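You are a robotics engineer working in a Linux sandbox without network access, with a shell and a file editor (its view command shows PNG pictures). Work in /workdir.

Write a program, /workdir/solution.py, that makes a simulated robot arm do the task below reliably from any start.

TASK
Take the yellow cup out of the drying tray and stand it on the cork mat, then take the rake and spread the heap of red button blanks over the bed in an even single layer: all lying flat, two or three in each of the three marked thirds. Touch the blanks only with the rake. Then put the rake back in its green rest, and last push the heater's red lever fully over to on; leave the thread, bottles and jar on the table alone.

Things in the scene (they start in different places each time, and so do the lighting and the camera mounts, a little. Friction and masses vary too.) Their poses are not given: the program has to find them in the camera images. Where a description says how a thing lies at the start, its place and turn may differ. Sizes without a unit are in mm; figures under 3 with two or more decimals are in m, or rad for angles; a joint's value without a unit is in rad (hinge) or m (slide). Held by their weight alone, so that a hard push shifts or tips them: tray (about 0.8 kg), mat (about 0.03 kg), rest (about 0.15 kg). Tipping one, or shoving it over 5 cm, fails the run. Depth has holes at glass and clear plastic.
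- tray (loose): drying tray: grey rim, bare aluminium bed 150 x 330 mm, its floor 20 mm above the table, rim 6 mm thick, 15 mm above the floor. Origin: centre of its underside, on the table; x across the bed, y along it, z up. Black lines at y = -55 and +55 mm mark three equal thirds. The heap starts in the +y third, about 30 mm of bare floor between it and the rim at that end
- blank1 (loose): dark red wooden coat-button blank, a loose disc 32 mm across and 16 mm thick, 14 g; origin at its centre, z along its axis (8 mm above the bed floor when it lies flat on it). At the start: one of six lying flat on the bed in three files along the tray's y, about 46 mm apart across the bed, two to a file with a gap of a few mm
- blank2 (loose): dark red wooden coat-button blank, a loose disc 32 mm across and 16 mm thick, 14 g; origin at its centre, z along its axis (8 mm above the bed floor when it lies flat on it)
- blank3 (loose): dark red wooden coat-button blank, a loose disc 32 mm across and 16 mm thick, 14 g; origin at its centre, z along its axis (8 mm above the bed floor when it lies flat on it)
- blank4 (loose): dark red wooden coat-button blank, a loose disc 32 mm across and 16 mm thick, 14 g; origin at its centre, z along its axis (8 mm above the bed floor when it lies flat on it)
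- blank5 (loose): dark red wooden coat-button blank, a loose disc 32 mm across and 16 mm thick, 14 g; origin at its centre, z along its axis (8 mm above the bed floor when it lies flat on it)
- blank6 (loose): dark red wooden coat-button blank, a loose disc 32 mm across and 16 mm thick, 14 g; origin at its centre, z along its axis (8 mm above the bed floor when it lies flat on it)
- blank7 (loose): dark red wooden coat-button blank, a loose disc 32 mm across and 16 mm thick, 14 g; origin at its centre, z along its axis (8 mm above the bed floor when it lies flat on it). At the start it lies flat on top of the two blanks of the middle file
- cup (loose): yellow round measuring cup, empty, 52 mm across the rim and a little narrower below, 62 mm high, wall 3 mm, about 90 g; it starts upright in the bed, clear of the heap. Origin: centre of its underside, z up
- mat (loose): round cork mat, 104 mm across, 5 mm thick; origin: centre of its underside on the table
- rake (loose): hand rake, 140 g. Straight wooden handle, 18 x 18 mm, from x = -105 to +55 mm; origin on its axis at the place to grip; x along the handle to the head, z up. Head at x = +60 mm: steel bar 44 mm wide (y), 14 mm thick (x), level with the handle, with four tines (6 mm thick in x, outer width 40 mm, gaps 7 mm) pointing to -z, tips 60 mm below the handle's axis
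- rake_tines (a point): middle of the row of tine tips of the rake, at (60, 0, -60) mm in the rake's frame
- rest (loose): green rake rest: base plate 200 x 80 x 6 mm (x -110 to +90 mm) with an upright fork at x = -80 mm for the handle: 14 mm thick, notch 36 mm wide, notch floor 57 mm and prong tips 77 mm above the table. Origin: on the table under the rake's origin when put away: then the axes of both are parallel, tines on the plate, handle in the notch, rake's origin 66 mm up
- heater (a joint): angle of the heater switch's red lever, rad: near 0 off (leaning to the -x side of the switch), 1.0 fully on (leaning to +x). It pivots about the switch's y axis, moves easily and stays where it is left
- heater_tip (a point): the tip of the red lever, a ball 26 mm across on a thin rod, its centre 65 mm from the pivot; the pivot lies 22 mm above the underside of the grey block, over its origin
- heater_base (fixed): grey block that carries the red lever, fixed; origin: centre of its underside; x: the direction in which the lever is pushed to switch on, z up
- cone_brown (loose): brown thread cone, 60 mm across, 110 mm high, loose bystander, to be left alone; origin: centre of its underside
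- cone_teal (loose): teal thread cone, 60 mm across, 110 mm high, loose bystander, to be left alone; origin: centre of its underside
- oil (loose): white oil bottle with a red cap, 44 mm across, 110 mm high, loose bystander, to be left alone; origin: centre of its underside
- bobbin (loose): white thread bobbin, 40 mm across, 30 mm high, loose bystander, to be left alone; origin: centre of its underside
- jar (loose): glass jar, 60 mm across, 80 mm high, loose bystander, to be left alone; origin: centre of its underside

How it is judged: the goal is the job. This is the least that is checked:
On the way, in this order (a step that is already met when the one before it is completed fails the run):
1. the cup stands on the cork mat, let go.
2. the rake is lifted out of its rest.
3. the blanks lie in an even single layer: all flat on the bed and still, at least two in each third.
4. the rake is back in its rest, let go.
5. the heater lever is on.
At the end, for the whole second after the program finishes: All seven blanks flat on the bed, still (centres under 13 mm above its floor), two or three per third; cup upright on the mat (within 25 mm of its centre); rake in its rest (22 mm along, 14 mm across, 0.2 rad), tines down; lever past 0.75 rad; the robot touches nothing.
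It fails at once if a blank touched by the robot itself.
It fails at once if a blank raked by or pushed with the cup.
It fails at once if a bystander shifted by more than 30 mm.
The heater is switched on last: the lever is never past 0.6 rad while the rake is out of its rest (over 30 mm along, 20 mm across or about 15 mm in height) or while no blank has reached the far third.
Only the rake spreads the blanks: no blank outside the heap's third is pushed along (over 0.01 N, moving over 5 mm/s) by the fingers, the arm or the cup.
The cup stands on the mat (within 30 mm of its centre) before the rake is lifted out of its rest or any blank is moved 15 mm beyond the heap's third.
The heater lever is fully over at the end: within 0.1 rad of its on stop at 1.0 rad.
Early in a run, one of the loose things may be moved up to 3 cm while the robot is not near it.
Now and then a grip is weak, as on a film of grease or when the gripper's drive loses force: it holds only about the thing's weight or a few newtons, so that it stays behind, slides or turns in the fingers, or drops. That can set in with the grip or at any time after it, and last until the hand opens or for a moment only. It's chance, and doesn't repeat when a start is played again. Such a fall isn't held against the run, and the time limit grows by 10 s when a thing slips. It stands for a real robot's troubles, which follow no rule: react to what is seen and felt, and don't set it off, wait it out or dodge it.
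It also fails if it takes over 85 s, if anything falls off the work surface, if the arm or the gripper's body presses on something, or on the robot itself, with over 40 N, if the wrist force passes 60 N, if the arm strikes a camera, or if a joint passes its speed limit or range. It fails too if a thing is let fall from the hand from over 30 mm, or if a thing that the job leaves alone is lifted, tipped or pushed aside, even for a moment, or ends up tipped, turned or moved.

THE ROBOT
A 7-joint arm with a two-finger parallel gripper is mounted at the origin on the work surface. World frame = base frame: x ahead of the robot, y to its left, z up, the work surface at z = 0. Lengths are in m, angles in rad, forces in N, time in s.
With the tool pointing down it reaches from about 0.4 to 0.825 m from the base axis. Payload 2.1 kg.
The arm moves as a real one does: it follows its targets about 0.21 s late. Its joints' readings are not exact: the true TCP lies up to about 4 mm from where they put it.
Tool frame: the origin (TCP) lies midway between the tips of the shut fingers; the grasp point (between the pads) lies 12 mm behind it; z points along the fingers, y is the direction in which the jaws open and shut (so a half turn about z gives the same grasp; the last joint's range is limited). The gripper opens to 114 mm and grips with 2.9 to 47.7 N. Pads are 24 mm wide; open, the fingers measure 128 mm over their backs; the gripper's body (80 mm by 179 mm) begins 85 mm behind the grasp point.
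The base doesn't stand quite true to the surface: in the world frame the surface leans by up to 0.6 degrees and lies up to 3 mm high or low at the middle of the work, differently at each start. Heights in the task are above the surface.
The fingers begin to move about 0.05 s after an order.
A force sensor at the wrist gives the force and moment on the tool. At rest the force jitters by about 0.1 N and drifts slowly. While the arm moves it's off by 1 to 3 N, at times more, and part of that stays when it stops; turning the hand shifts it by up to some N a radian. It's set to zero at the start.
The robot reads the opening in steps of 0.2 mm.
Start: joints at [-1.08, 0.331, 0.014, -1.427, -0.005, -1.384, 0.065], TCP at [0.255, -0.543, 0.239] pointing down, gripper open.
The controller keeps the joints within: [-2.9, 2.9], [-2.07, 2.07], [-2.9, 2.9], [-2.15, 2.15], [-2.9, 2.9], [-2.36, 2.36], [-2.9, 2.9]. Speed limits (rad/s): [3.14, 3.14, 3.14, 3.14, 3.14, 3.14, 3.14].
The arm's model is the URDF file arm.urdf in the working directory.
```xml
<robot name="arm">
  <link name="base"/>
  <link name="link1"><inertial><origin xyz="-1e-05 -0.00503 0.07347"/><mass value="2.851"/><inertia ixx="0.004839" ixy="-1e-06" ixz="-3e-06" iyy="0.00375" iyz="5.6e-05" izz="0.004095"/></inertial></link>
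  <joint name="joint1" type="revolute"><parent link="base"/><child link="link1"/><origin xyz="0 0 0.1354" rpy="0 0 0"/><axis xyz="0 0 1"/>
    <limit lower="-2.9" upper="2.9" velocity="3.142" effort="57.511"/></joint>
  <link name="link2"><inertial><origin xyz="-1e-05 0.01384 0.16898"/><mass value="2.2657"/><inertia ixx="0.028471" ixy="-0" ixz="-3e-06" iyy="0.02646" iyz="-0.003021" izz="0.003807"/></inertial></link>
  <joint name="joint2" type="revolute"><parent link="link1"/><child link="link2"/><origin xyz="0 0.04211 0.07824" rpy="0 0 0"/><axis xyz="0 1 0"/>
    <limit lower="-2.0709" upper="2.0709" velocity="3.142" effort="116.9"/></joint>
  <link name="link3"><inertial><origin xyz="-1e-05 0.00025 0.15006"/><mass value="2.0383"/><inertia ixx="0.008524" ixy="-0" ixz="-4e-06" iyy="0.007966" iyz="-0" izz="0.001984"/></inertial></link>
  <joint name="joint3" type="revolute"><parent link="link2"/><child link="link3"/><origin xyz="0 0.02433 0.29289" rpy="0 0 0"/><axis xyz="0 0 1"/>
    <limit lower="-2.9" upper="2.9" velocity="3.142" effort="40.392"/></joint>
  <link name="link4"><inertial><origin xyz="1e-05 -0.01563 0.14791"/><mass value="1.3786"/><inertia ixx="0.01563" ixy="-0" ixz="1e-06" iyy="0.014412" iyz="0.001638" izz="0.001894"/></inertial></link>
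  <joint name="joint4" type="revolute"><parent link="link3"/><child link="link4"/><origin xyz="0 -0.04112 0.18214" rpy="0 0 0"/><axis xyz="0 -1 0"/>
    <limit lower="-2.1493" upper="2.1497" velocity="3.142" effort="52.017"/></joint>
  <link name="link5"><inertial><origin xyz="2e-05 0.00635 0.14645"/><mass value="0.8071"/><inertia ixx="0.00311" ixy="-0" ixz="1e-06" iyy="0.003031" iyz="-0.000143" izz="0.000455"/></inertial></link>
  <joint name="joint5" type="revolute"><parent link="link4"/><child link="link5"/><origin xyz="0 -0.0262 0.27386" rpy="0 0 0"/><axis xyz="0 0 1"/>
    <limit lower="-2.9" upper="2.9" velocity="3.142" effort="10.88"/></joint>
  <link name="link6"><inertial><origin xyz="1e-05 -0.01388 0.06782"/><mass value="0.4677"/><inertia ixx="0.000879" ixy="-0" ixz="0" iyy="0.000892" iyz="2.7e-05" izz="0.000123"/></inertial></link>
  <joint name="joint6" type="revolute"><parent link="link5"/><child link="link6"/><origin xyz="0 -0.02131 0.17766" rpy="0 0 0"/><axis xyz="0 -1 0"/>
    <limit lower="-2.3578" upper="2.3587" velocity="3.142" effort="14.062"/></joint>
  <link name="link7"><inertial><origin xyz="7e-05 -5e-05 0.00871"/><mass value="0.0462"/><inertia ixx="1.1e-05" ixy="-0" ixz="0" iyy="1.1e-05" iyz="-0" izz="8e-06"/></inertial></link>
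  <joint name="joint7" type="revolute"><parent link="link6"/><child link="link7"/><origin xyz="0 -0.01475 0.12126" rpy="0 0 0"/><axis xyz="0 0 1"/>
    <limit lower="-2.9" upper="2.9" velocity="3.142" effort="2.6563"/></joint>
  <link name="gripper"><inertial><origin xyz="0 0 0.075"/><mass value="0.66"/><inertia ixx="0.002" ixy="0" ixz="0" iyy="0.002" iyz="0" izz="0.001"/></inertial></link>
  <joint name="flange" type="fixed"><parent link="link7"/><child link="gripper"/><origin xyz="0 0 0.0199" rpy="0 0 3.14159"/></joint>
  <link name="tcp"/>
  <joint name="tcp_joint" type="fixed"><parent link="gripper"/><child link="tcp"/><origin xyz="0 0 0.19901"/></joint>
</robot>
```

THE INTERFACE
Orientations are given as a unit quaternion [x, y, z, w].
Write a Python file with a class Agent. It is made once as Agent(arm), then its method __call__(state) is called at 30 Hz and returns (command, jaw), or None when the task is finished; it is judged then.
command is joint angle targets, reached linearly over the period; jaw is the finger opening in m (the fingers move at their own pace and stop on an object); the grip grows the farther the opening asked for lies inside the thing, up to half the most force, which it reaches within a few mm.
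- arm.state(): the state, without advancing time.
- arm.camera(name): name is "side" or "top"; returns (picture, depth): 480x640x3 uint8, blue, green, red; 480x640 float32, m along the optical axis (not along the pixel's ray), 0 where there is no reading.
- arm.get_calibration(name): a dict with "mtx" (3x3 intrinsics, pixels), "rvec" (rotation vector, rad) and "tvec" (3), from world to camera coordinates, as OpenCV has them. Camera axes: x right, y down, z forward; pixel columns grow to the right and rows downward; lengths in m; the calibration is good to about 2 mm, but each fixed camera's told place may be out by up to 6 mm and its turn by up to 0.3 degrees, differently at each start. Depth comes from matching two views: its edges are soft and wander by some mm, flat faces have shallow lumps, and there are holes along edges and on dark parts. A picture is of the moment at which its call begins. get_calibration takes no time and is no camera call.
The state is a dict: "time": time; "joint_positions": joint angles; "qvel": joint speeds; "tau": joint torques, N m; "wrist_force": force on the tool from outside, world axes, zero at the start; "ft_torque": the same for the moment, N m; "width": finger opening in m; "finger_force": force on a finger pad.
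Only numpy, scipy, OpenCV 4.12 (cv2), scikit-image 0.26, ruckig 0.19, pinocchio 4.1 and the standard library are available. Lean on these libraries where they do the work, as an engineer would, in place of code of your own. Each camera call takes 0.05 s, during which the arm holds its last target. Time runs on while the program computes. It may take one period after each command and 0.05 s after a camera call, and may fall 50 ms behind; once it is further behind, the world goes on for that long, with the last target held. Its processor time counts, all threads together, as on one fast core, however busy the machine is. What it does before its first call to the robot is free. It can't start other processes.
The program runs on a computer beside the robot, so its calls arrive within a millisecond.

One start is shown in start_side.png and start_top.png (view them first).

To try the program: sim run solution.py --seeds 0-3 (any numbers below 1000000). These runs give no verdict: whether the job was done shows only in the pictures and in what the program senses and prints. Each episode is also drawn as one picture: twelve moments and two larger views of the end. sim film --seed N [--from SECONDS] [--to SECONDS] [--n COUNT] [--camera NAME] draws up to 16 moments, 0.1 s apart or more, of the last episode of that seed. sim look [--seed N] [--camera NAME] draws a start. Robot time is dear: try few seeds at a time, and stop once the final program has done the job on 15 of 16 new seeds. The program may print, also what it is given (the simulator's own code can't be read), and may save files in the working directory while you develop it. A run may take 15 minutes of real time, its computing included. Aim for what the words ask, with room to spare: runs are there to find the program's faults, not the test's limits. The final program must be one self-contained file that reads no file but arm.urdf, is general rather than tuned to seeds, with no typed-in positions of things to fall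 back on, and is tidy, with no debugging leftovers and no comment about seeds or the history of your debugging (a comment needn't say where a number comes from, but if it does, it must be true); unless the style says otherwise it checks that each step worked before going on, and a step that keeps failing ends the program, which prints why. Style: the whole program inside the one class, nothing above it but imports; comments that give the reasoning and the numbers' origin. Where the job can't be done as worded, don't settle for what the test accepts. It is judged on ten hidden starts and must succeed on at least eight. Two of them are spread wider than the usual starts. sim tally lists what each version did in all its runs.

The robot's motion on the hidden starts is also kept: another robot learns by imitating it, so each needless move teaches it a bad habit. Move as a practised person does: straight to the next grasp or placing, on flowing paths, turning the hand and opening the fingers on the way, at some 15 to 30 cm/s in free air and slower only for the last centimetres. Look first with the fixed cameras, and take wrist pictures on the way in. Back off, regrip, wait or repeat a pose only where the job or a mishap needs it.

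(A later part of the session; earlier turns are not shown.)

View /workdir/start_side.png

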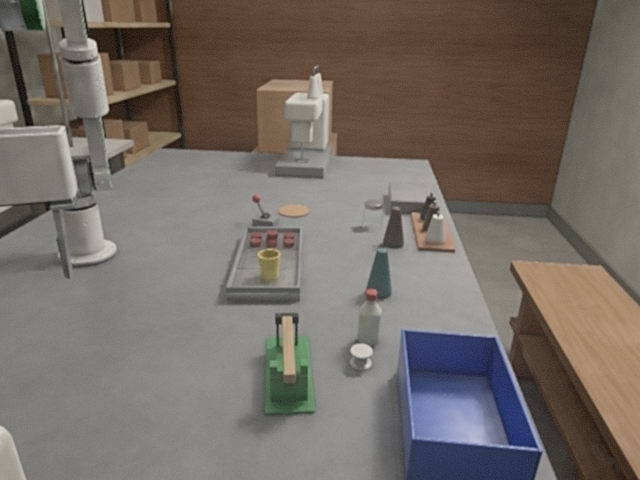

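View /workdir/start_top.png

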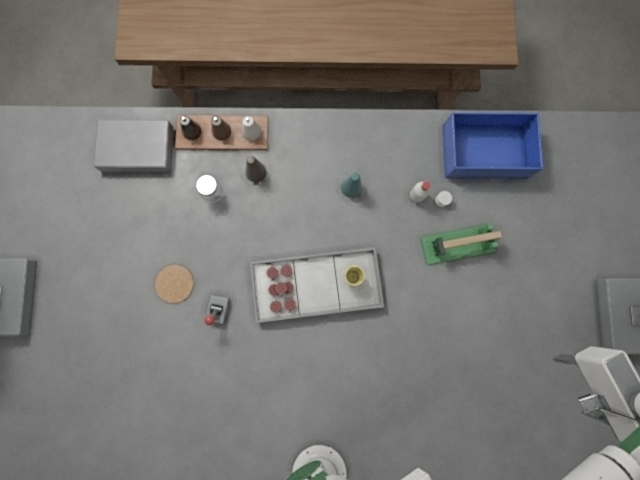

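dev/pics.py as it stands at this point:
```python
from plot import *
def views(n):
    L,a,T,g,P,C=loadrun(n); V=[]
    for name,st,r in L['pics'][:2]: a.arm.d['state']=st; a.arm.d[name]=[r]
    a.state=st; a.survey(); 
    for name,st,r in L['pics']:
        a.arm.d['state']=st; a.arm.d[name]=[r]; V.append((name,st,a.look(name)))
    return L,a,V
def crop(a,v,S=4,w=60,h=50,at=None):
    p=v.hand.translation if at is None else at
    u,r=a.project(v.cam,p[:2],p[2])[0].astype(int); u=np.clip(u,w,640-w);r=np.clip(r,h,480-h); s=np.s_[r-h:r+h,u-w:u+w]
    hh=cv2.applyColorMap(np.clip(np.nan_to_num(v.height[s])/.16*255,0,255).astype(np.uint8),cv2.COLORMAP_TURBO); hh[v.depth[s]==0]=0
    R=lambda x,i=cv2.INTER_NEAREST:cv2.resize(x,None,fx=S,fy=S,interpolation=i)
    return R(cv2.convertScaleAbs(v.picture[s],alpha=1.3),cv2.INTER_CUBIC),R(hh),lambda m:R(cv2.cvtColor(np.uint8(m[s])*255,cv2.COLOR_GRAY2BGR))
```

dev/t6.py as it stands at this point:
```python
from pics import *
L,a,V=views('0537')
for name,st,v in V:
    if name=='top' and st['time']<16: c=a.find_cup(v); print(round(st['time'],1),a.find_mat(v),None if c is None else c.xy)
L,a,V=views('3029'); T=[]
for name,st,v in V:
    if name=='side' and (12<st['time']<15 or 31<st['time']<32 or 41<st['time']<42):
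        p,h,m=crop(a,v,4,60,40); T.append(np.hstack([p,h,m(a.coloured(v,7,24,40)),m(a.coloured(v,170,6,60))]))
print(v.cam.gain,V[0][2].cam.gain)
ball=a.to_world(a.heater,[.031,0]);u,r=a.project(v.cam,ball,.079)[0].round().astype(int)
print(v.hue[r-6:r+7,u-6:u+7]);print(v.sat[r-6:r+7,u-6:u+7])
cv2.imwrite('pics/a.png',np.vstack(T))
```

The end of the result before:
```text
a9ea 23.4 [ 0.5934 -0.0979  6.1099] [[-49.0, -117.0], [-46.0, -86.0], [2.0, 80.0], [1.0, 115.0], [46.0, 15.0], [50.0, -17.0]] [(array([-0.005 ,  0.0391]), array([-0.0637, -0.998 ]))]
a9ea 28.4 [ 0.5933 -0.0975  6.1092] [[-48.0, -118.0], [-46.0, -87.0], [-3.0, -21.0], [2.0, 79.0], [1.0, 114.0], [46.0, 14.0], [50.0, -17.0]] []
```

```bash
cd /workdir && sim run solution.py --seeds 200-203
```

```text
seed 200: ran (31.58 s)
  peaks (forces smoothed over 0.04 s; joint_speed as a share of its limit): {'wrist_N': 10.19, 'joint_speed': 0.25}
  printed:
    22.9 s: blanks per third: [2, 3, 2]
    30.2 s: done
seed 201: ran (31.9 s)
  peaks (forces smoothed over 0.04 s; joint_speed as a share of its limit): {'wrist_N': 9.42, 'joint_speed': 0.26}
  printed:
    3.8 s: the grip on the cup has gone weak
    23.6 s: blanks per third: [2, 3, 2]
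    30.6 s: done
seed 202: ran (30.72 s)
  peaks (forces smoothed over 0.04 s; joint_speed as a share of its limit): {'wrist_N': 7.78, 'joint_speed': 0.25}
  printed:
    21.6 s: blanks per third: [2, 3, 2]
    29.4 s: done
seed 203: ran (28.38 s)
  peaks (forces smoothed over 0.04 s; joint_speed as a share of its limit): {'wrist_N': 9.25, 'joint_speed': 0.27}
  printed:
    20.1 s: blanks per third: [2, 3, 2]
    27.0 s: done
seed 200 drawn, picture: /workdir/pics/film_79_200.png
seed 201 drawn, picture: /workdir/pics/film_79_201.png
seed 202 drawn, picture: /workdir/pics/film_79_202.png
seed 203 drawn, picture: /workdir/pics/film_79_203.png
4 run
```

```bash
cd /workdir && cat > dev/ends.py <<'E'
import sys,cv2,glob,numpy as np,os
T=[]
for s in sys.argv[1:]:
    f=max(glob.glob(f'pics/film_*_{s}.png'),key=os.path.getmtime); im=cv2.imread(f)[675:]
    t=np.hstack([cv2.resize(im[130:370,100:560],None,fx=1.9,fy=1.9,interpolation=cv2.INTER_CUBIC),cv2.resize(im[150:410,720:1060],(596,456),interpolation=cv2.INTER_CUBIC)])
    cv2.putText(t,s,(5,25),0,.8,(0,255,255),2); T.append(t)
cv2.imwrite('pics/a.png',np.vstack(T))
E
python3 dev/ends.py 200 201 202 203
```

View /workdir/pics/a.png

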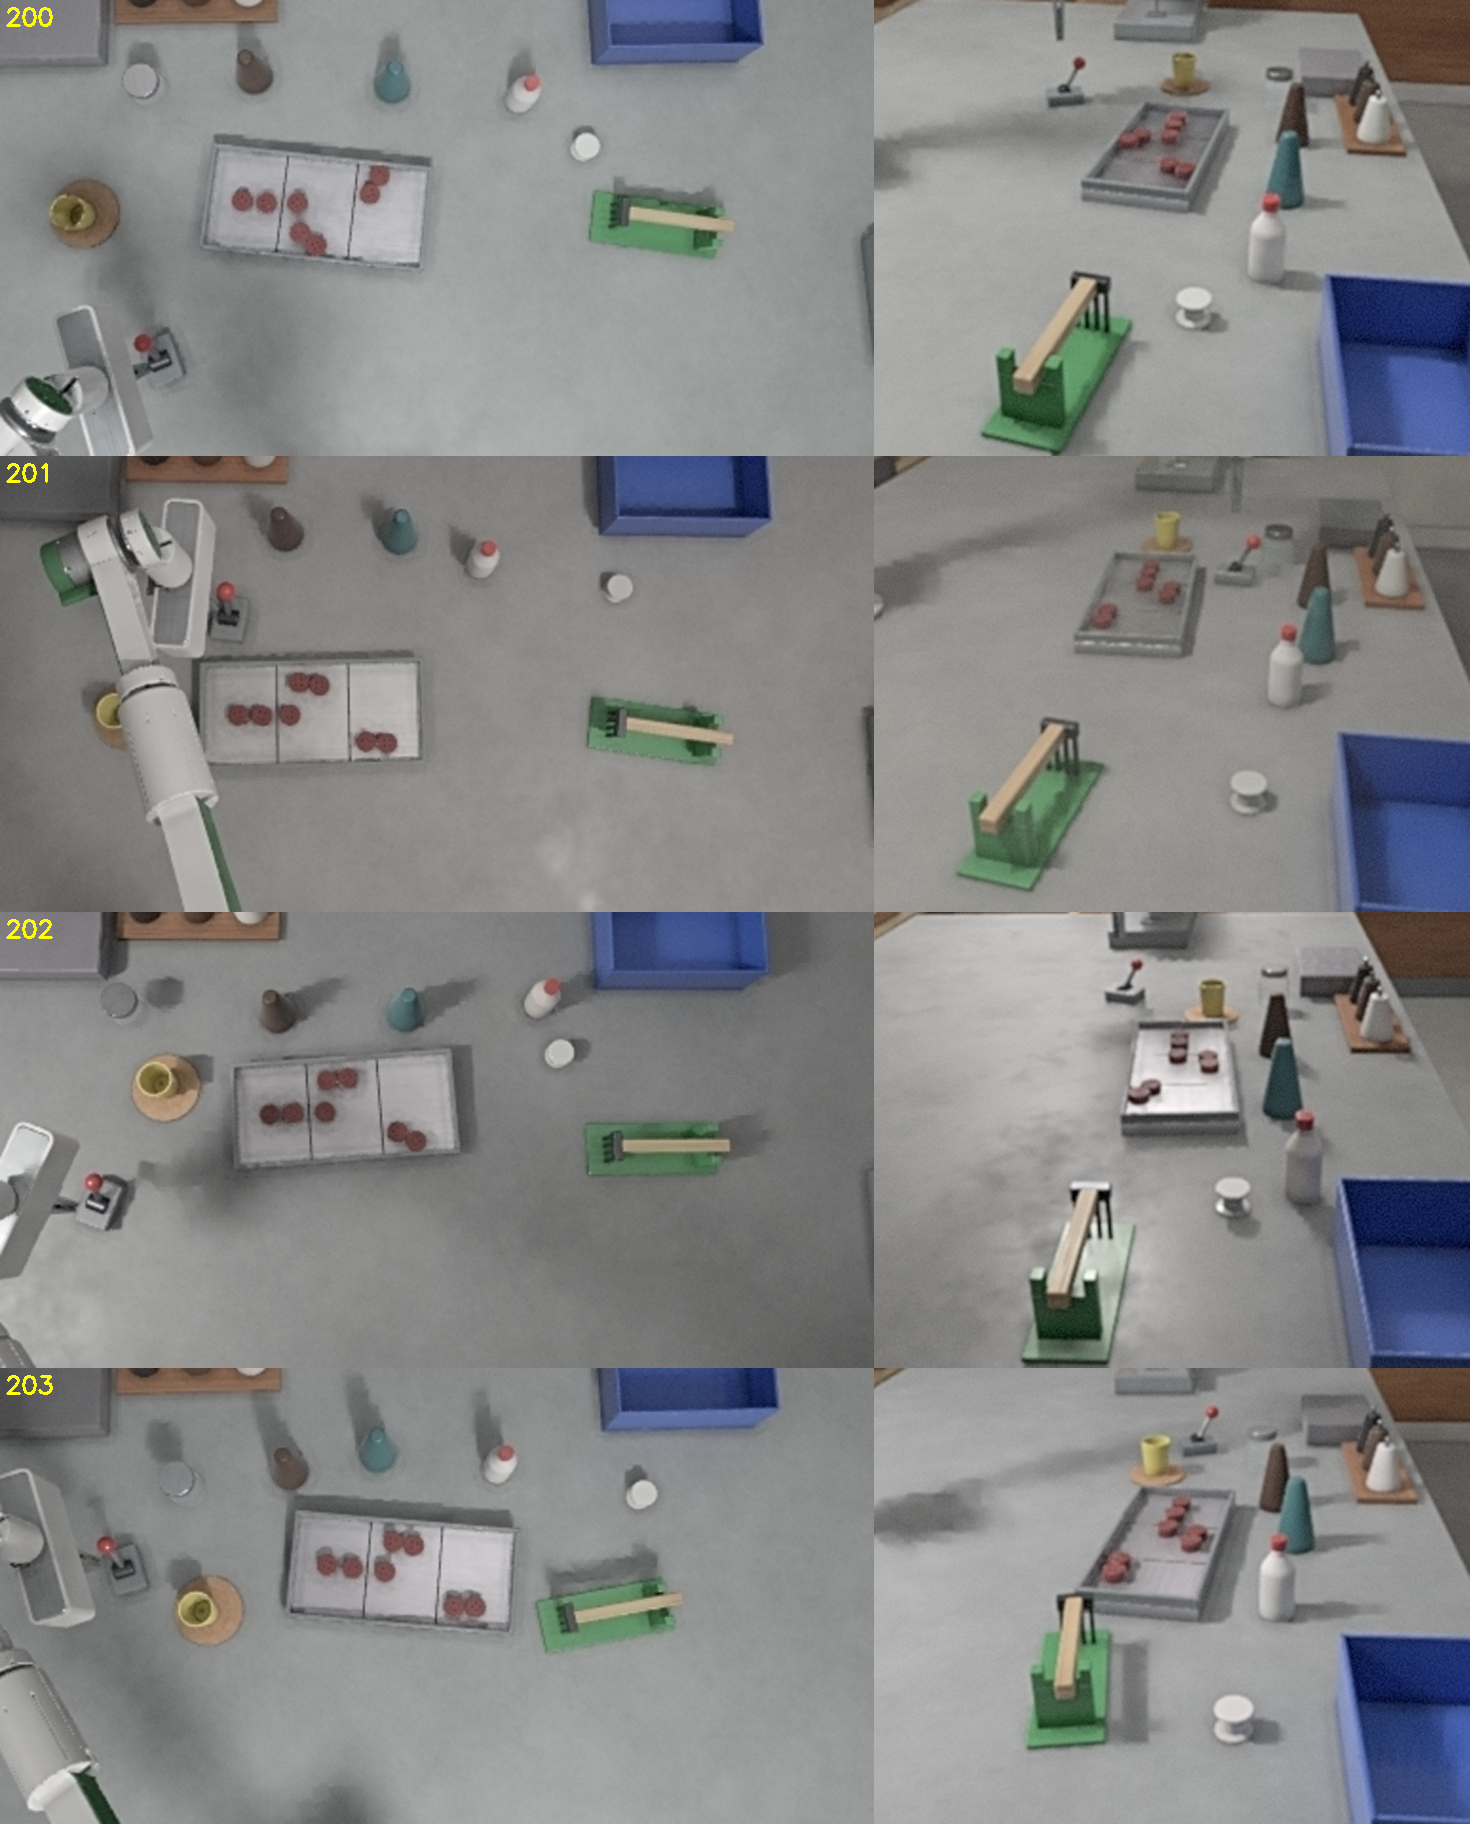

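```bash
cd /workdir && sim run solution.py --seeds 204-207 && python3 dev/ends.py 204 205 206 207
```

View /workdir/pics/a.png

```text
seed 204: ran (32.35 s)
  peaks (forces smoothed over 0.04 s; joint_speed as a share of its limit): {'wrist_N': 9.61, 'joint_speed': 0.24}
  printed:
    23.5 s: blanks per third: [2, 3, 2]
    31.0 s: done
seed 205: ran (30.9 s)
  peaks (forces smoothed over 0.04 s; joint_speed as a share of its limit): {'wrist_N': 9.75, 'joint_speed': 0.26}
  printed:
    4.1 s: the grip on the cup has gone weak
    22.4 s: blanks per third: [2, 3, 2]
    29.6 s: done
seed 206: ran (30.08 s)
  peaks (forces smoothed over 0.04 s; joint_speed as a share of its limit): {'wrist_N': 9.48, 'joint_speed': 0.24}
  printed:
    21.9 s: blanks per third: [2, 3, 2]
    28.7 s: done
seed 207: ran (30.6 s)
  peaks (forces smoothed over 0.04 s; joint_speed as a share of its limit): {'wrist_N': 10.2, 'joint_speed': 0.22}
  printed:
    3.9 s: the grip on the cup has gone weak
    22.6 s: blanks per third: [2, 3, 2]
    29.2 s: done
seed 204 drawn, picture: /workdir/pics/film_83_204.png
seed 205 drawn, picture: /workdir/pics/film_83_205.png
seed 206 drawn, picture: /workdir/pics/film_83_206.png
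seed 207 drawn, picture: /workdir/pics/film_83_207.png
4 run
```

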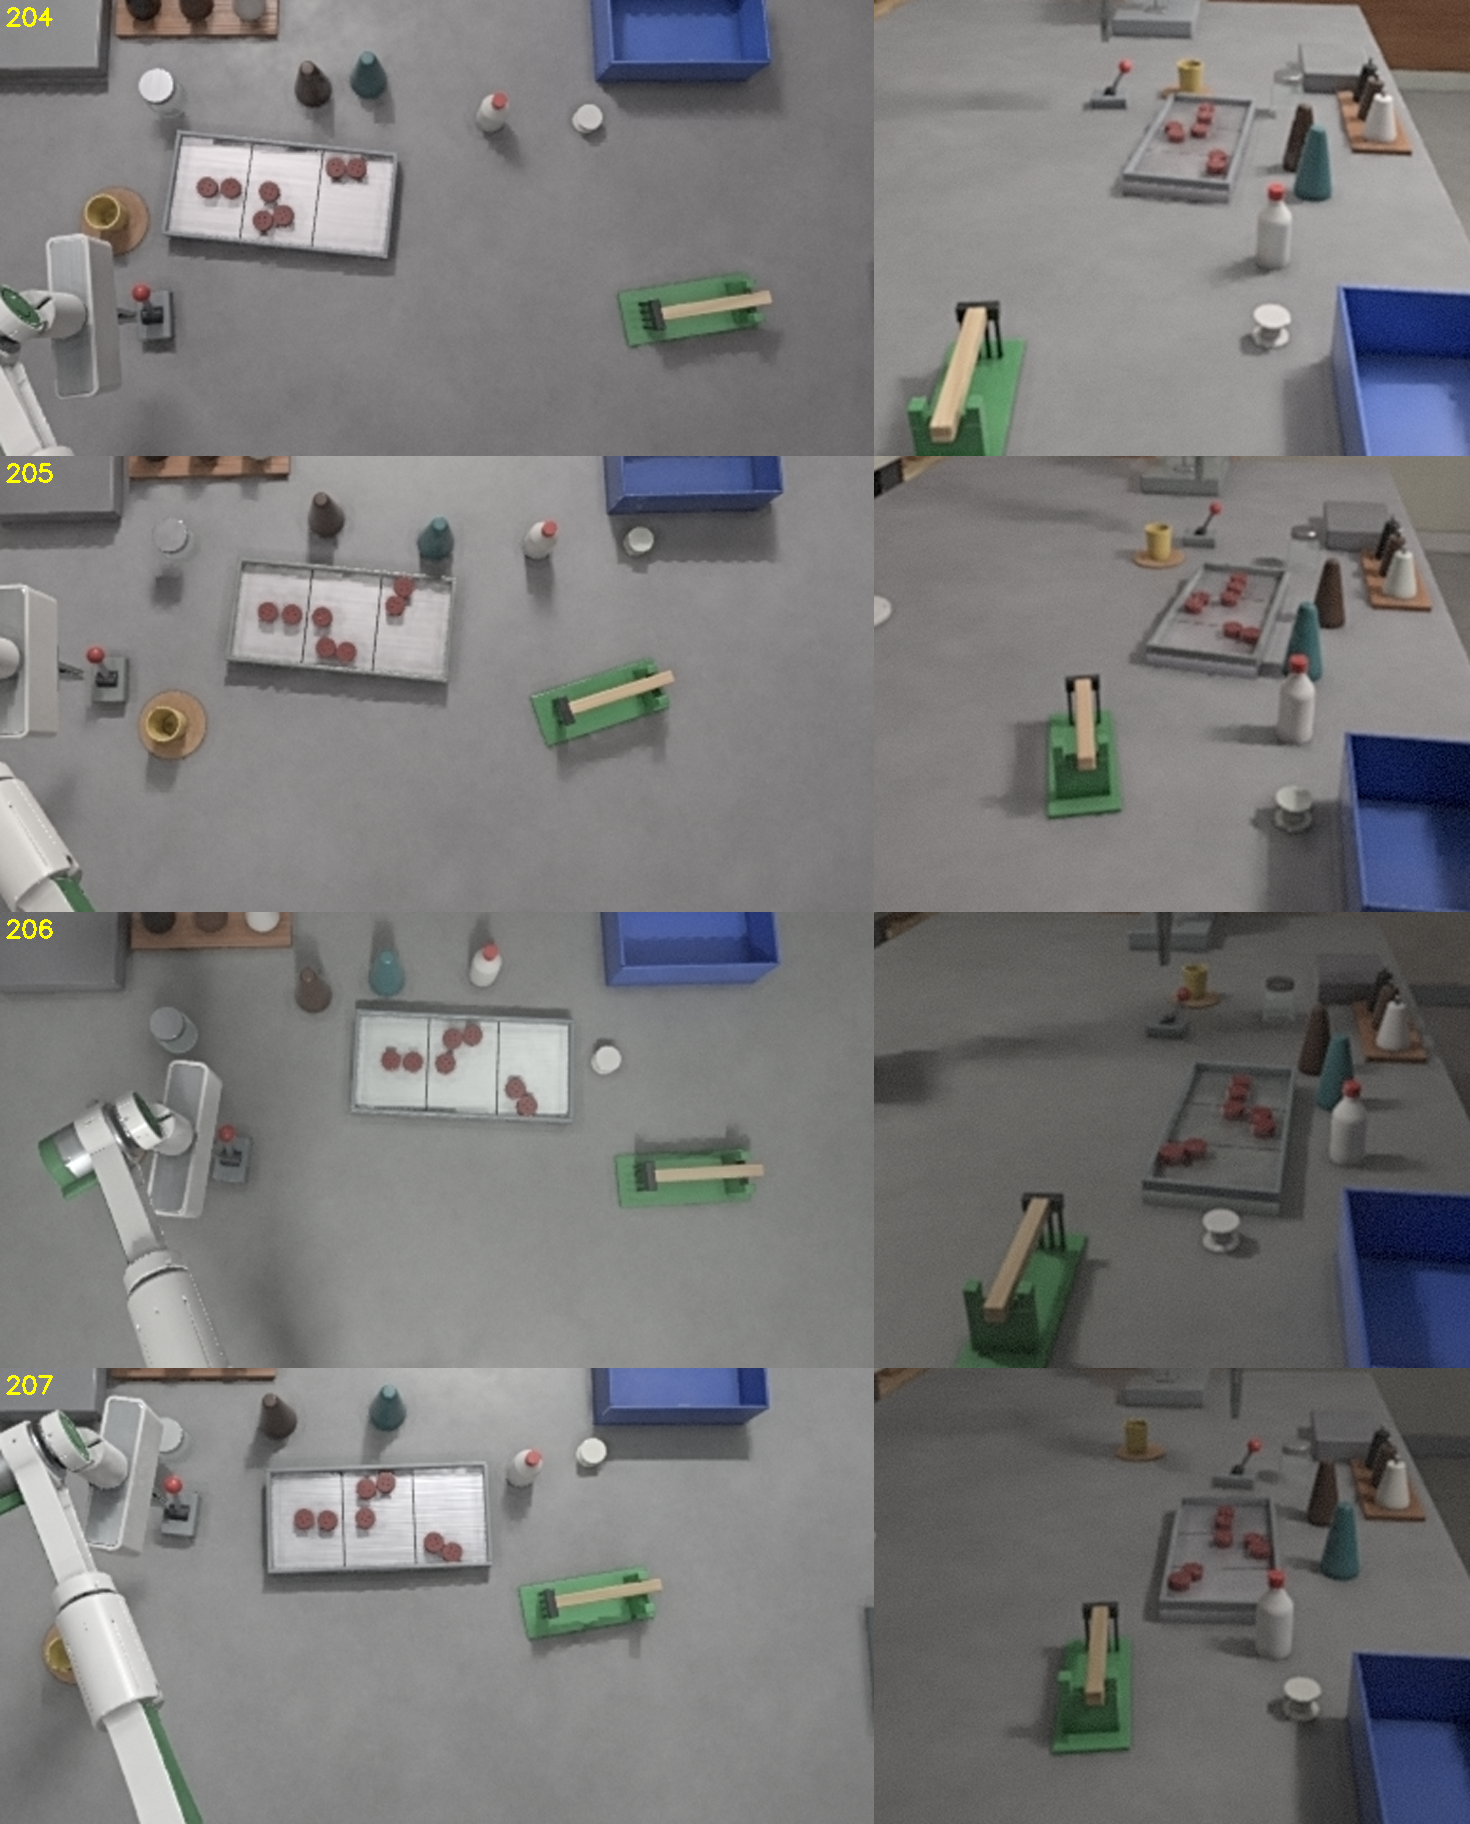

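```bash
cd /workdir && cat solution.py dev/logtail.py > dev/logged.py; sim run dev/logged.py --seeds 205; cat > dev/t19.py <<'E'
from pics import *
np.set_printoptions(linewidth=250)
for n in sys.argv[1:]:
    L,a,T,g,P,C=loadrun(n); f=g('finger_force'); w=g('width')
    on=np.nonzero((f[1:]>3)&(f[:-1]<=3)&(w[1:]>.01))[0]
    for i in on: print(n,round(T[i],2),round(w[i+4]*1000,1),f[i:i+28].round().astype(int))
E
python3 dev/t19.py $(ls dev/data | grep r_ | cut -c3-6)
```

```text
seed 205: ran (29.87 s, 0.25 s of it while the program computed)
  peaks (forces smoothed over 0.04 s; joint_speed as a share of its limit): {'wrist_N': 8.88, 'joint_speed': 0.26}
  printed:
    log c3e6
    21.1 s: blanks per third: [2, 3, 2]
    28.3 s: done
seed 205 drawn, picture: /workdir/pics/film_84_205.png
1 run
04b7 3.27 49.2 [ 0 24 24 24 24 24 24 24 24 24 24 24 24 24 24 24 24 24 24 24 24 24 24 24 24 24 24 24]
04b7 8.13 46.1 [ 0 23 23 23 23 23 23 22 22 22 22 22 22 22 22 22 22 22 22 22 22 22 22 22 22 22 22 22]
04b7 12.12 49.6 [ 0 24 24 24 24 24 24 24 24 24 24 24 24 24 24 24 24 24 24 24 24 24 24 24 24 24 24 24]
04b7 20.2 50.6 [ 0 17 24 24 24 24 24 24 24 24 24 24 24 24 24 24 24 24 24 24 24 24 24 24 24 24 24 24]
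04b7 26.6 17.9 [ 0 24 24 24 24 24 24 24 24 24 24 24 24 24 24 24 24 24 24 24 24 24 24 24 24 24 24 24]
04b7 32.42 17.9 [ 0 24 24 24 24 24 24 24 24 24 24 24 24 24 24 24 24 24 24 24 24 24 24 24 24 24 24 24]
04b7 39.7 17.9 [ 0 24 24 24 24 24 24 24 24 24 24 24 24 24 24 24 24 24 24 24 24 24 24 24 24 24 24 24]
0537 3.83 49.9 [ 0  4 24 24 24 24 24 24 24 24 24 24 24 24 24 24 24 24 24 24 24 24 24 24 24 24 24 24]
0537 11.83 49.9 [ 3 24 24 24 24 24 24 24 24 24 24 24 24 24 24 24 24 24 24 24 24 24 24 24 24 24 24 24]
0537 18.02 17.9 [ 0 24 24 24 24 24 24 24 24 24 24 24 24 24 24 24 24 24 24 24 24 24 24 24 24 24 24 24]
3029 3.77 50.1 [ 0  7 24 24 24 24 24 24 24 24 24 24 24 24 24 24 24 24 24 24 24 24 24 24 24 24 24 24]
3029 10.48 17.9 [ 0 24 24 24 24 24 24 24 24 24 24 24 24 24 24 24 24 24 24 24 24 24 24 24 24 24 24 24]
3029 23.18 17.9 [ 0 24 24 24 24 24 24 24 24 24 24 24 24 24 24 24 24 24 24 24 24 24 24 24 24 24 24 24]
78b6 3.7 49.2 [ 0 24 24 24 24 24 24 24 24 24 24 24 24 24 24 24 24 24 24 24 24 24 24 24 24 24 24 24]
78b6 10.62 17.9 [ 0 24 24 24 24 24 24 24 24 24 24 24 24 24 24 24 24 24 24 24 24 24 24 24 24 24 24 24]
7914 3.69 50.1 [ 0  5 24 24 24 24 24 24 24 24 24 24 24 24 24 24 24 24 24 24 24 24 24 24 24 24 24 24]
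7914 10.88 17.9 [ 0 24 24 24 24 24 24 24 24 24 24 24 24 24 24 24 24 24 24 24 24 24 24 24 24 24 24 24]
7914 26.52 17.9 [ 0 24 24 24 24 24 24 24 24 24 24 24 24 24 24 24 24 24 24 24 24 24 24 24 24 24 24 24]
a9ea 3.3 49.9 [ 0  3 24 24 24 24 24 24 24 24 24 24 24 24 24 24 24 24 24 24 24 24 24 24 24 24 24 24]
a9ea 11.67 17.9 [ 0 24 24 24 24 24 24 24 24 24 24 24 24 24 24 24 24 24 24 24 24 24 24 24 24 24 24 24]
b185 3.4 50.3 [ 0 13 24 24 24 24 24 24 24 24 24 24 24 24 24 24 24 24 24 24 24 24 24 24 24 24 24 24]
b185 10.95 48.0 [ 0 20 23 23 23 23 23 23 23 23 23 23 23 23 23 23 23 23 23 23 23 23 23 23 23 23 23 23]
b185 14.6 50.1 [ 0 24 24 24 24 24 24 24 24 24 24 24 24 24 24 24 24 24 24 24 24 24 24 24 24 24 24 24]
b185 22.62 48.9 [ 0 24 24 24 24 24 24 24 24 24 24 24 24 24 24 24 24 24 24 24 24 24 24 24 24 24 24 24]
b185 29.58 17.9 [ 0 24 24 24 24 24 24 24 24 24 24 24 24 24 24 24 24 24 24 24 24 24 24 24 24 24 24 24]
c3e6 3.9 49.2 [ 0 24 24 24 24 24 24 24 24 24 24 24 24 24 24 24 24 24 24 24 24 24 24 24 24 24 24 24]
c3e6 10.7 17.9 [ 0 24 24 24 24 24 24 24 24 24 24 24 24 24 24 24 24 24 24 24 24 24 24 24 24 24 24 24]
e2be 3.13 50.3 [ 0 10 24 24 24 24 24 24 24 24 24 24 24 24 24 24 24 24 24 24 24 24 24 24 24 24 24 24]
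e2be 11.38 17.9 [ 0 24 24 24 24 24 24 24 24 24 24 24 24 24 24 24 24 24 24 24 24 24 24 24 24 24 24 24]
e94e 4.07 48.7 [ 0 24 24 24 24 24 18  6  4  3  3  3  3  3  3  3  0  0  0  0  0  0  0  0  0  0  0  0]
e94e 8.32 48.7 [ 0 24 24 24 24 24 24 24 24 24 24 24 24 24 24 24 24 24 24 24 24 24 24 24 24 24 24 24]
e94e 15.32 17.9 [ 0 24 24 24 24 24 24 24 24 24 24 24 24 24 24 24 24 24 24 24 24 24 24 24 24 24 24 24]
e94e 20.87 17.9 [ 0 24 24 24 24 24 24 24 24 24 24 24 24 24 24 24 24 24 24 24 24 24 24 24 24 24 24 24]
e94e 28.58 17.9 [ 0 24 24 24 24 24 24 24 24 24 24 24 24 24 24 24 24 24 24 24 24 24 24 24 24 24 24 24]
```

```bash
cd /workdir && sim run solution.py --seeds 208-211 && python3 dev/ends.py 208 209 210 211
```

View /workdir/pics/a.png

```text
seed 208: ran (28.88 s)
  peaks (forces smoothed over 0.04 s; joint_speed as a share of its limit): {'wrist_N': 9.66, 'joint_speed': 0.25}
  printed:
    20.8 s: blanks per third: [2, 3, 2]
    27.5 s: done
seed 209: ran (28.82 s)
  peaks (forces smoothed over 0.04 s; joint_speed as a share of its limit): {'wrist_N': 10.02, 'joint_speed': 0.27}
  printed:
    20.2 s: blanks per third: [2, 3, 2]
    27.5 s: done
seed 210: ran (31.1 s)
  peaks (forces smoothed over 0.04 s; joint_speed as a share of its limit): {'wrist_N': 8.76, 'joint_speed': 0.22}
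  printed:
    11.6 s: the grip on the rake has gone weak
    22.8 s: blanks per third: [2, 3, 2]
    29.8 s: done
seed 211: ran (28.85 s)
  peaks (forces smoothed over 0.04 s; joint_speed as a share of its limit): {'wrist_N': 9.54, 'joint_speed': 0.22}
  printed:
    20.6 s: blanks per third: [2, 3, 2]
    27.5 s: done
seed 208 drawn, picture: /workdir/pics/film_88_208.png
seed 209 drawn, picture: /workdir/pics/film_88_209.png
seed 210 drawn, picture: /workdir/pics/film_88_210.png
seed 211 drawn, picture: /workdir/pics/film_88_211.png
4 run
```

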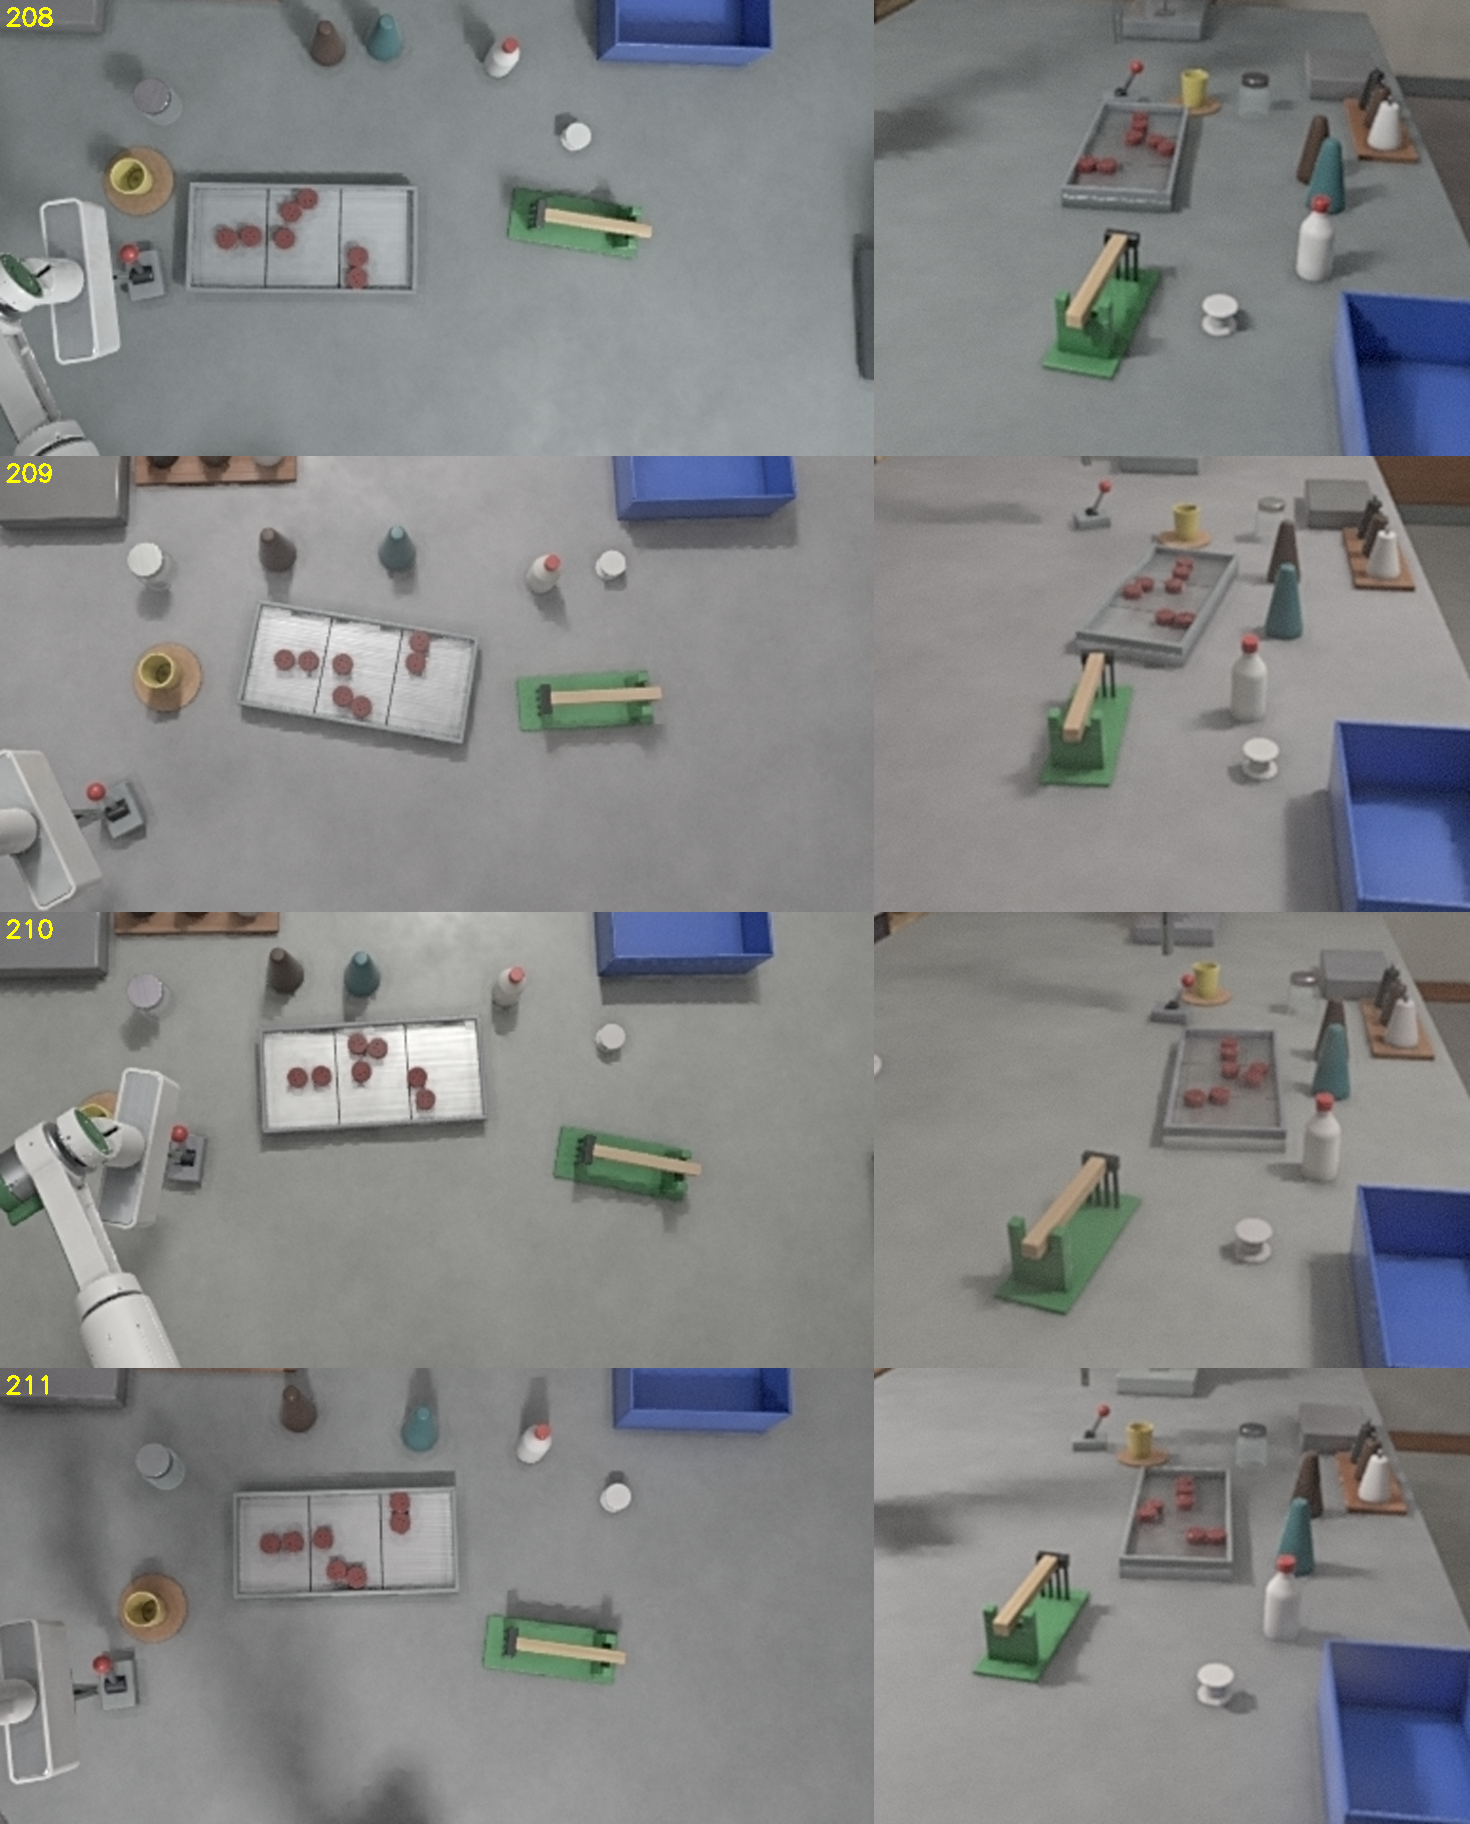

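```bash
cd /workdir && sim run solution.py --seeds 212-215 && python3 dev/ends.py 212 213 214 215; sim tally
```

View /workdir/pics/a.png

```text
seed 212: ran (30.22 s)
  peaks (forces smoothed over 0.04 s; joint_speed as a share of its limit): {'wrist_N': 9.32, 'joint_speed': 0.22}
  printed:
    21.5 s: blanks per third: [2, 3, 2]
    28.9 s: done
seed 213: ran (29.72 s)
  peaks (forces smoothed over 0.04 s; joint_speed as a share of its limit): {'wrist_N': 10.93, 'joint_speed': 0.23}
  printed:
    21.1 s: blanks per third: [2, 3, 2]
    28.4 s: done
seed 214: ran (29.42 s)
  peaks (forces smoothed over 0.04 s; joint_speed as a share of its limit): {'wrist_N': 9.03, 'joint_speed': 0.23}
  printed:
    20.9 s: blanks per third: [2, 3, 2]
    28.1 s: done
seed 215: ran (31.82 s)
  peaks (forces smoothed over 0.04 s; joint_speed as a share of its limit): {'wrist_N': 9.84, 'joint_speed': 0.21}
  printed:
    22.7 s: blanks per third: [2, 3, 2]
    30.5 s: done
seed 212 drawn, picture: /workdir/pics/film_92_212.png
seed 213 drawn, picture: /workdir/pics/film_92_213.png
seed 214 drawn, picture: /workdir/pics/film_92_214.png
seed 215 drawn, picture: /workdir/pics/film_92_215.png
4 run
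version 1, dev/grab.py: 8 runs, on seeds 0-7; peak wrist force 0 N, highest fall 0 mm, largest shift of a thing to be left alone 0 mm
version 2, dev/logged.py: 2 runs, on seeds 0-1; peak wrist force 9 N, highest fall 4 mm, largest shift of a thing to be left alone 0 mm
version 3, dev/probe.py: 1 runs, on seeds 3; peak wrist force 1 N, highest fall 0 mm, largest shift of a thing to be left alone 0 mm
version 4, dev/logged.py: 2 runs, on seeds 2-3; peak wrist force 10 N, highest fall 3 mm, largest shift of a thing to be left alone 0 mm
version 5, dev/logged.py: 6 runs, on seeds 4-9; peak wrist force 19 N, highest fall 4 mm, largest shift of a thing to be left alone 0 mm
version 6, dev/faulty.py: 4 runs, on seeds 0-2,4; peak wrist force 10 N, highest fall 72 mm, largest shift of a thing to be left alone 0 mm
version 7, dev/faulty.py: 3 runs, on seeds 2,4,6; peak wrist force 10 N, highest fall 70 mm, largest shift of a thing to be left alone 0 mm
version 8, dev/grab.py: 48 runs, on seeds 100-147; peak wrist force 0 N, highest fall 0 mm, largest shift of a thing to be left alone 0 mm
version 9, dev/faulty.py: 1 runs, on seeds 4; peak wrist force 8 N, highest fall 3 mm, largest shift of a thing to be left alone 0 mm
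version 10, solution.py as it stands: 16 runs, on seeds 200-215; peak wrist force 11 N, highest fall 4 mm, largest shift of a thing to be left alone 0 mm
version 11, dev/logged.py: 1 runs, on seeds 205; peak wrist force 9 N, highest fall 4 mm, largest shift of a thing to be left alone 0 mm
```

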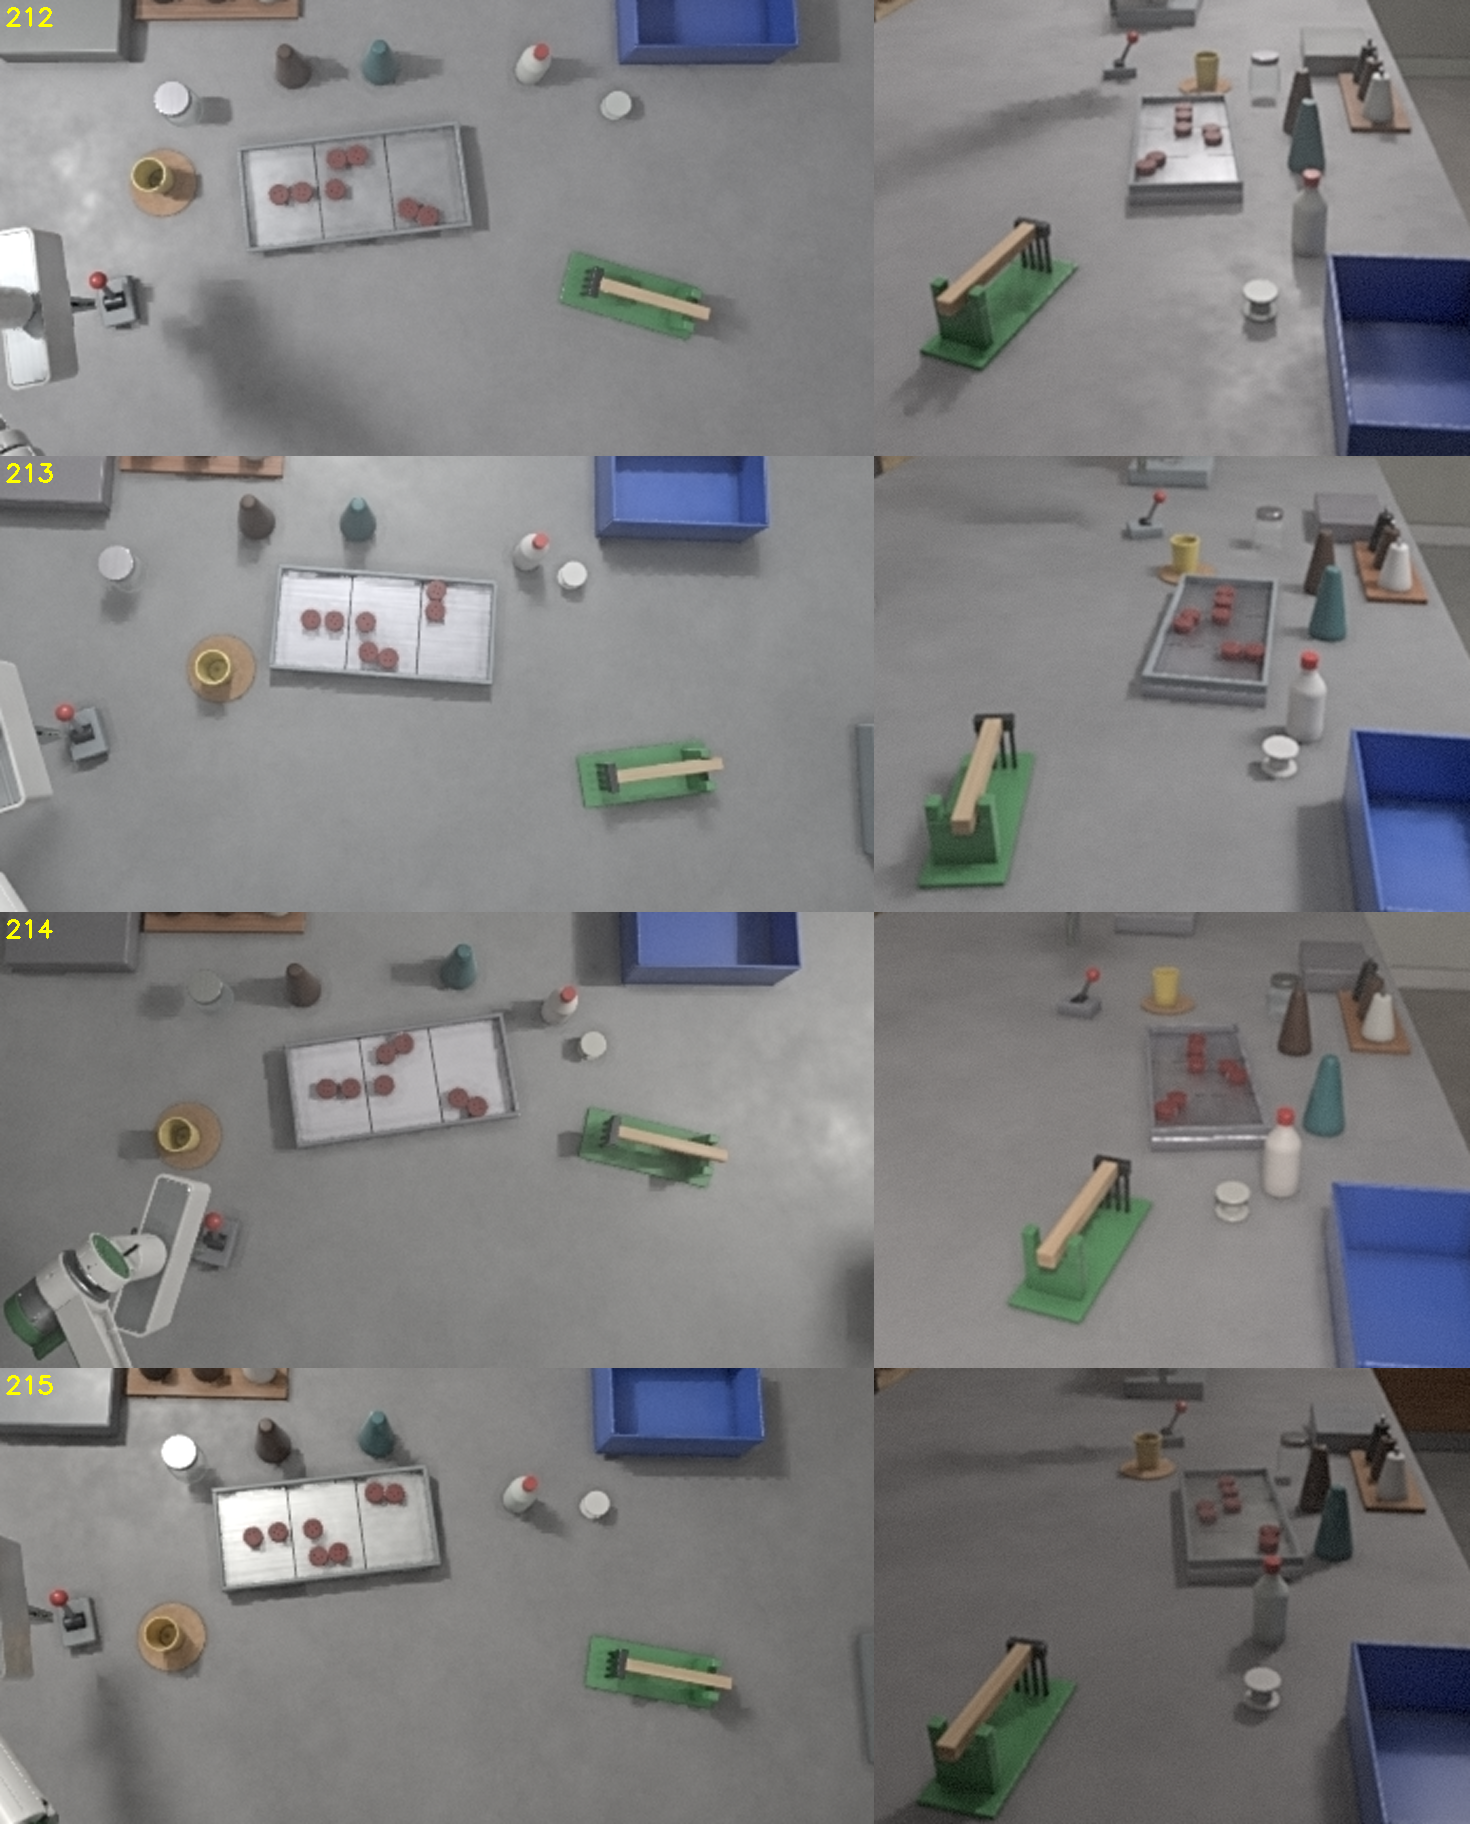

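```bash
cd /workdir && grep -nEi "seed|debug|todo|pickle|imwrite|open\(" solution.py; grep -nE "^[^ ]" solution.py; grep -n "print(" solution.py; wc -l solution.py; sim tally | grep "as it stands"
```

```text
1:from collections import deque
2:from itertools import product
3:from types import SimpleNamespace
5:import cv2
6:import numpy as np
7:import pinocchio as pin
8:from scipy.optimize import least_squares
9:from scipy.spatial.distance import cdist
12:class Agent:
79:        print(f"{self.state['time']:.1f} s: {text}")
1253 solution.py
version 10, solution.py as it stands: 16 runs, on seeds 200-215; peak wrist force 11 N, highest fall 4 mm, largest shift of a thing to be left alone 0 mm
```

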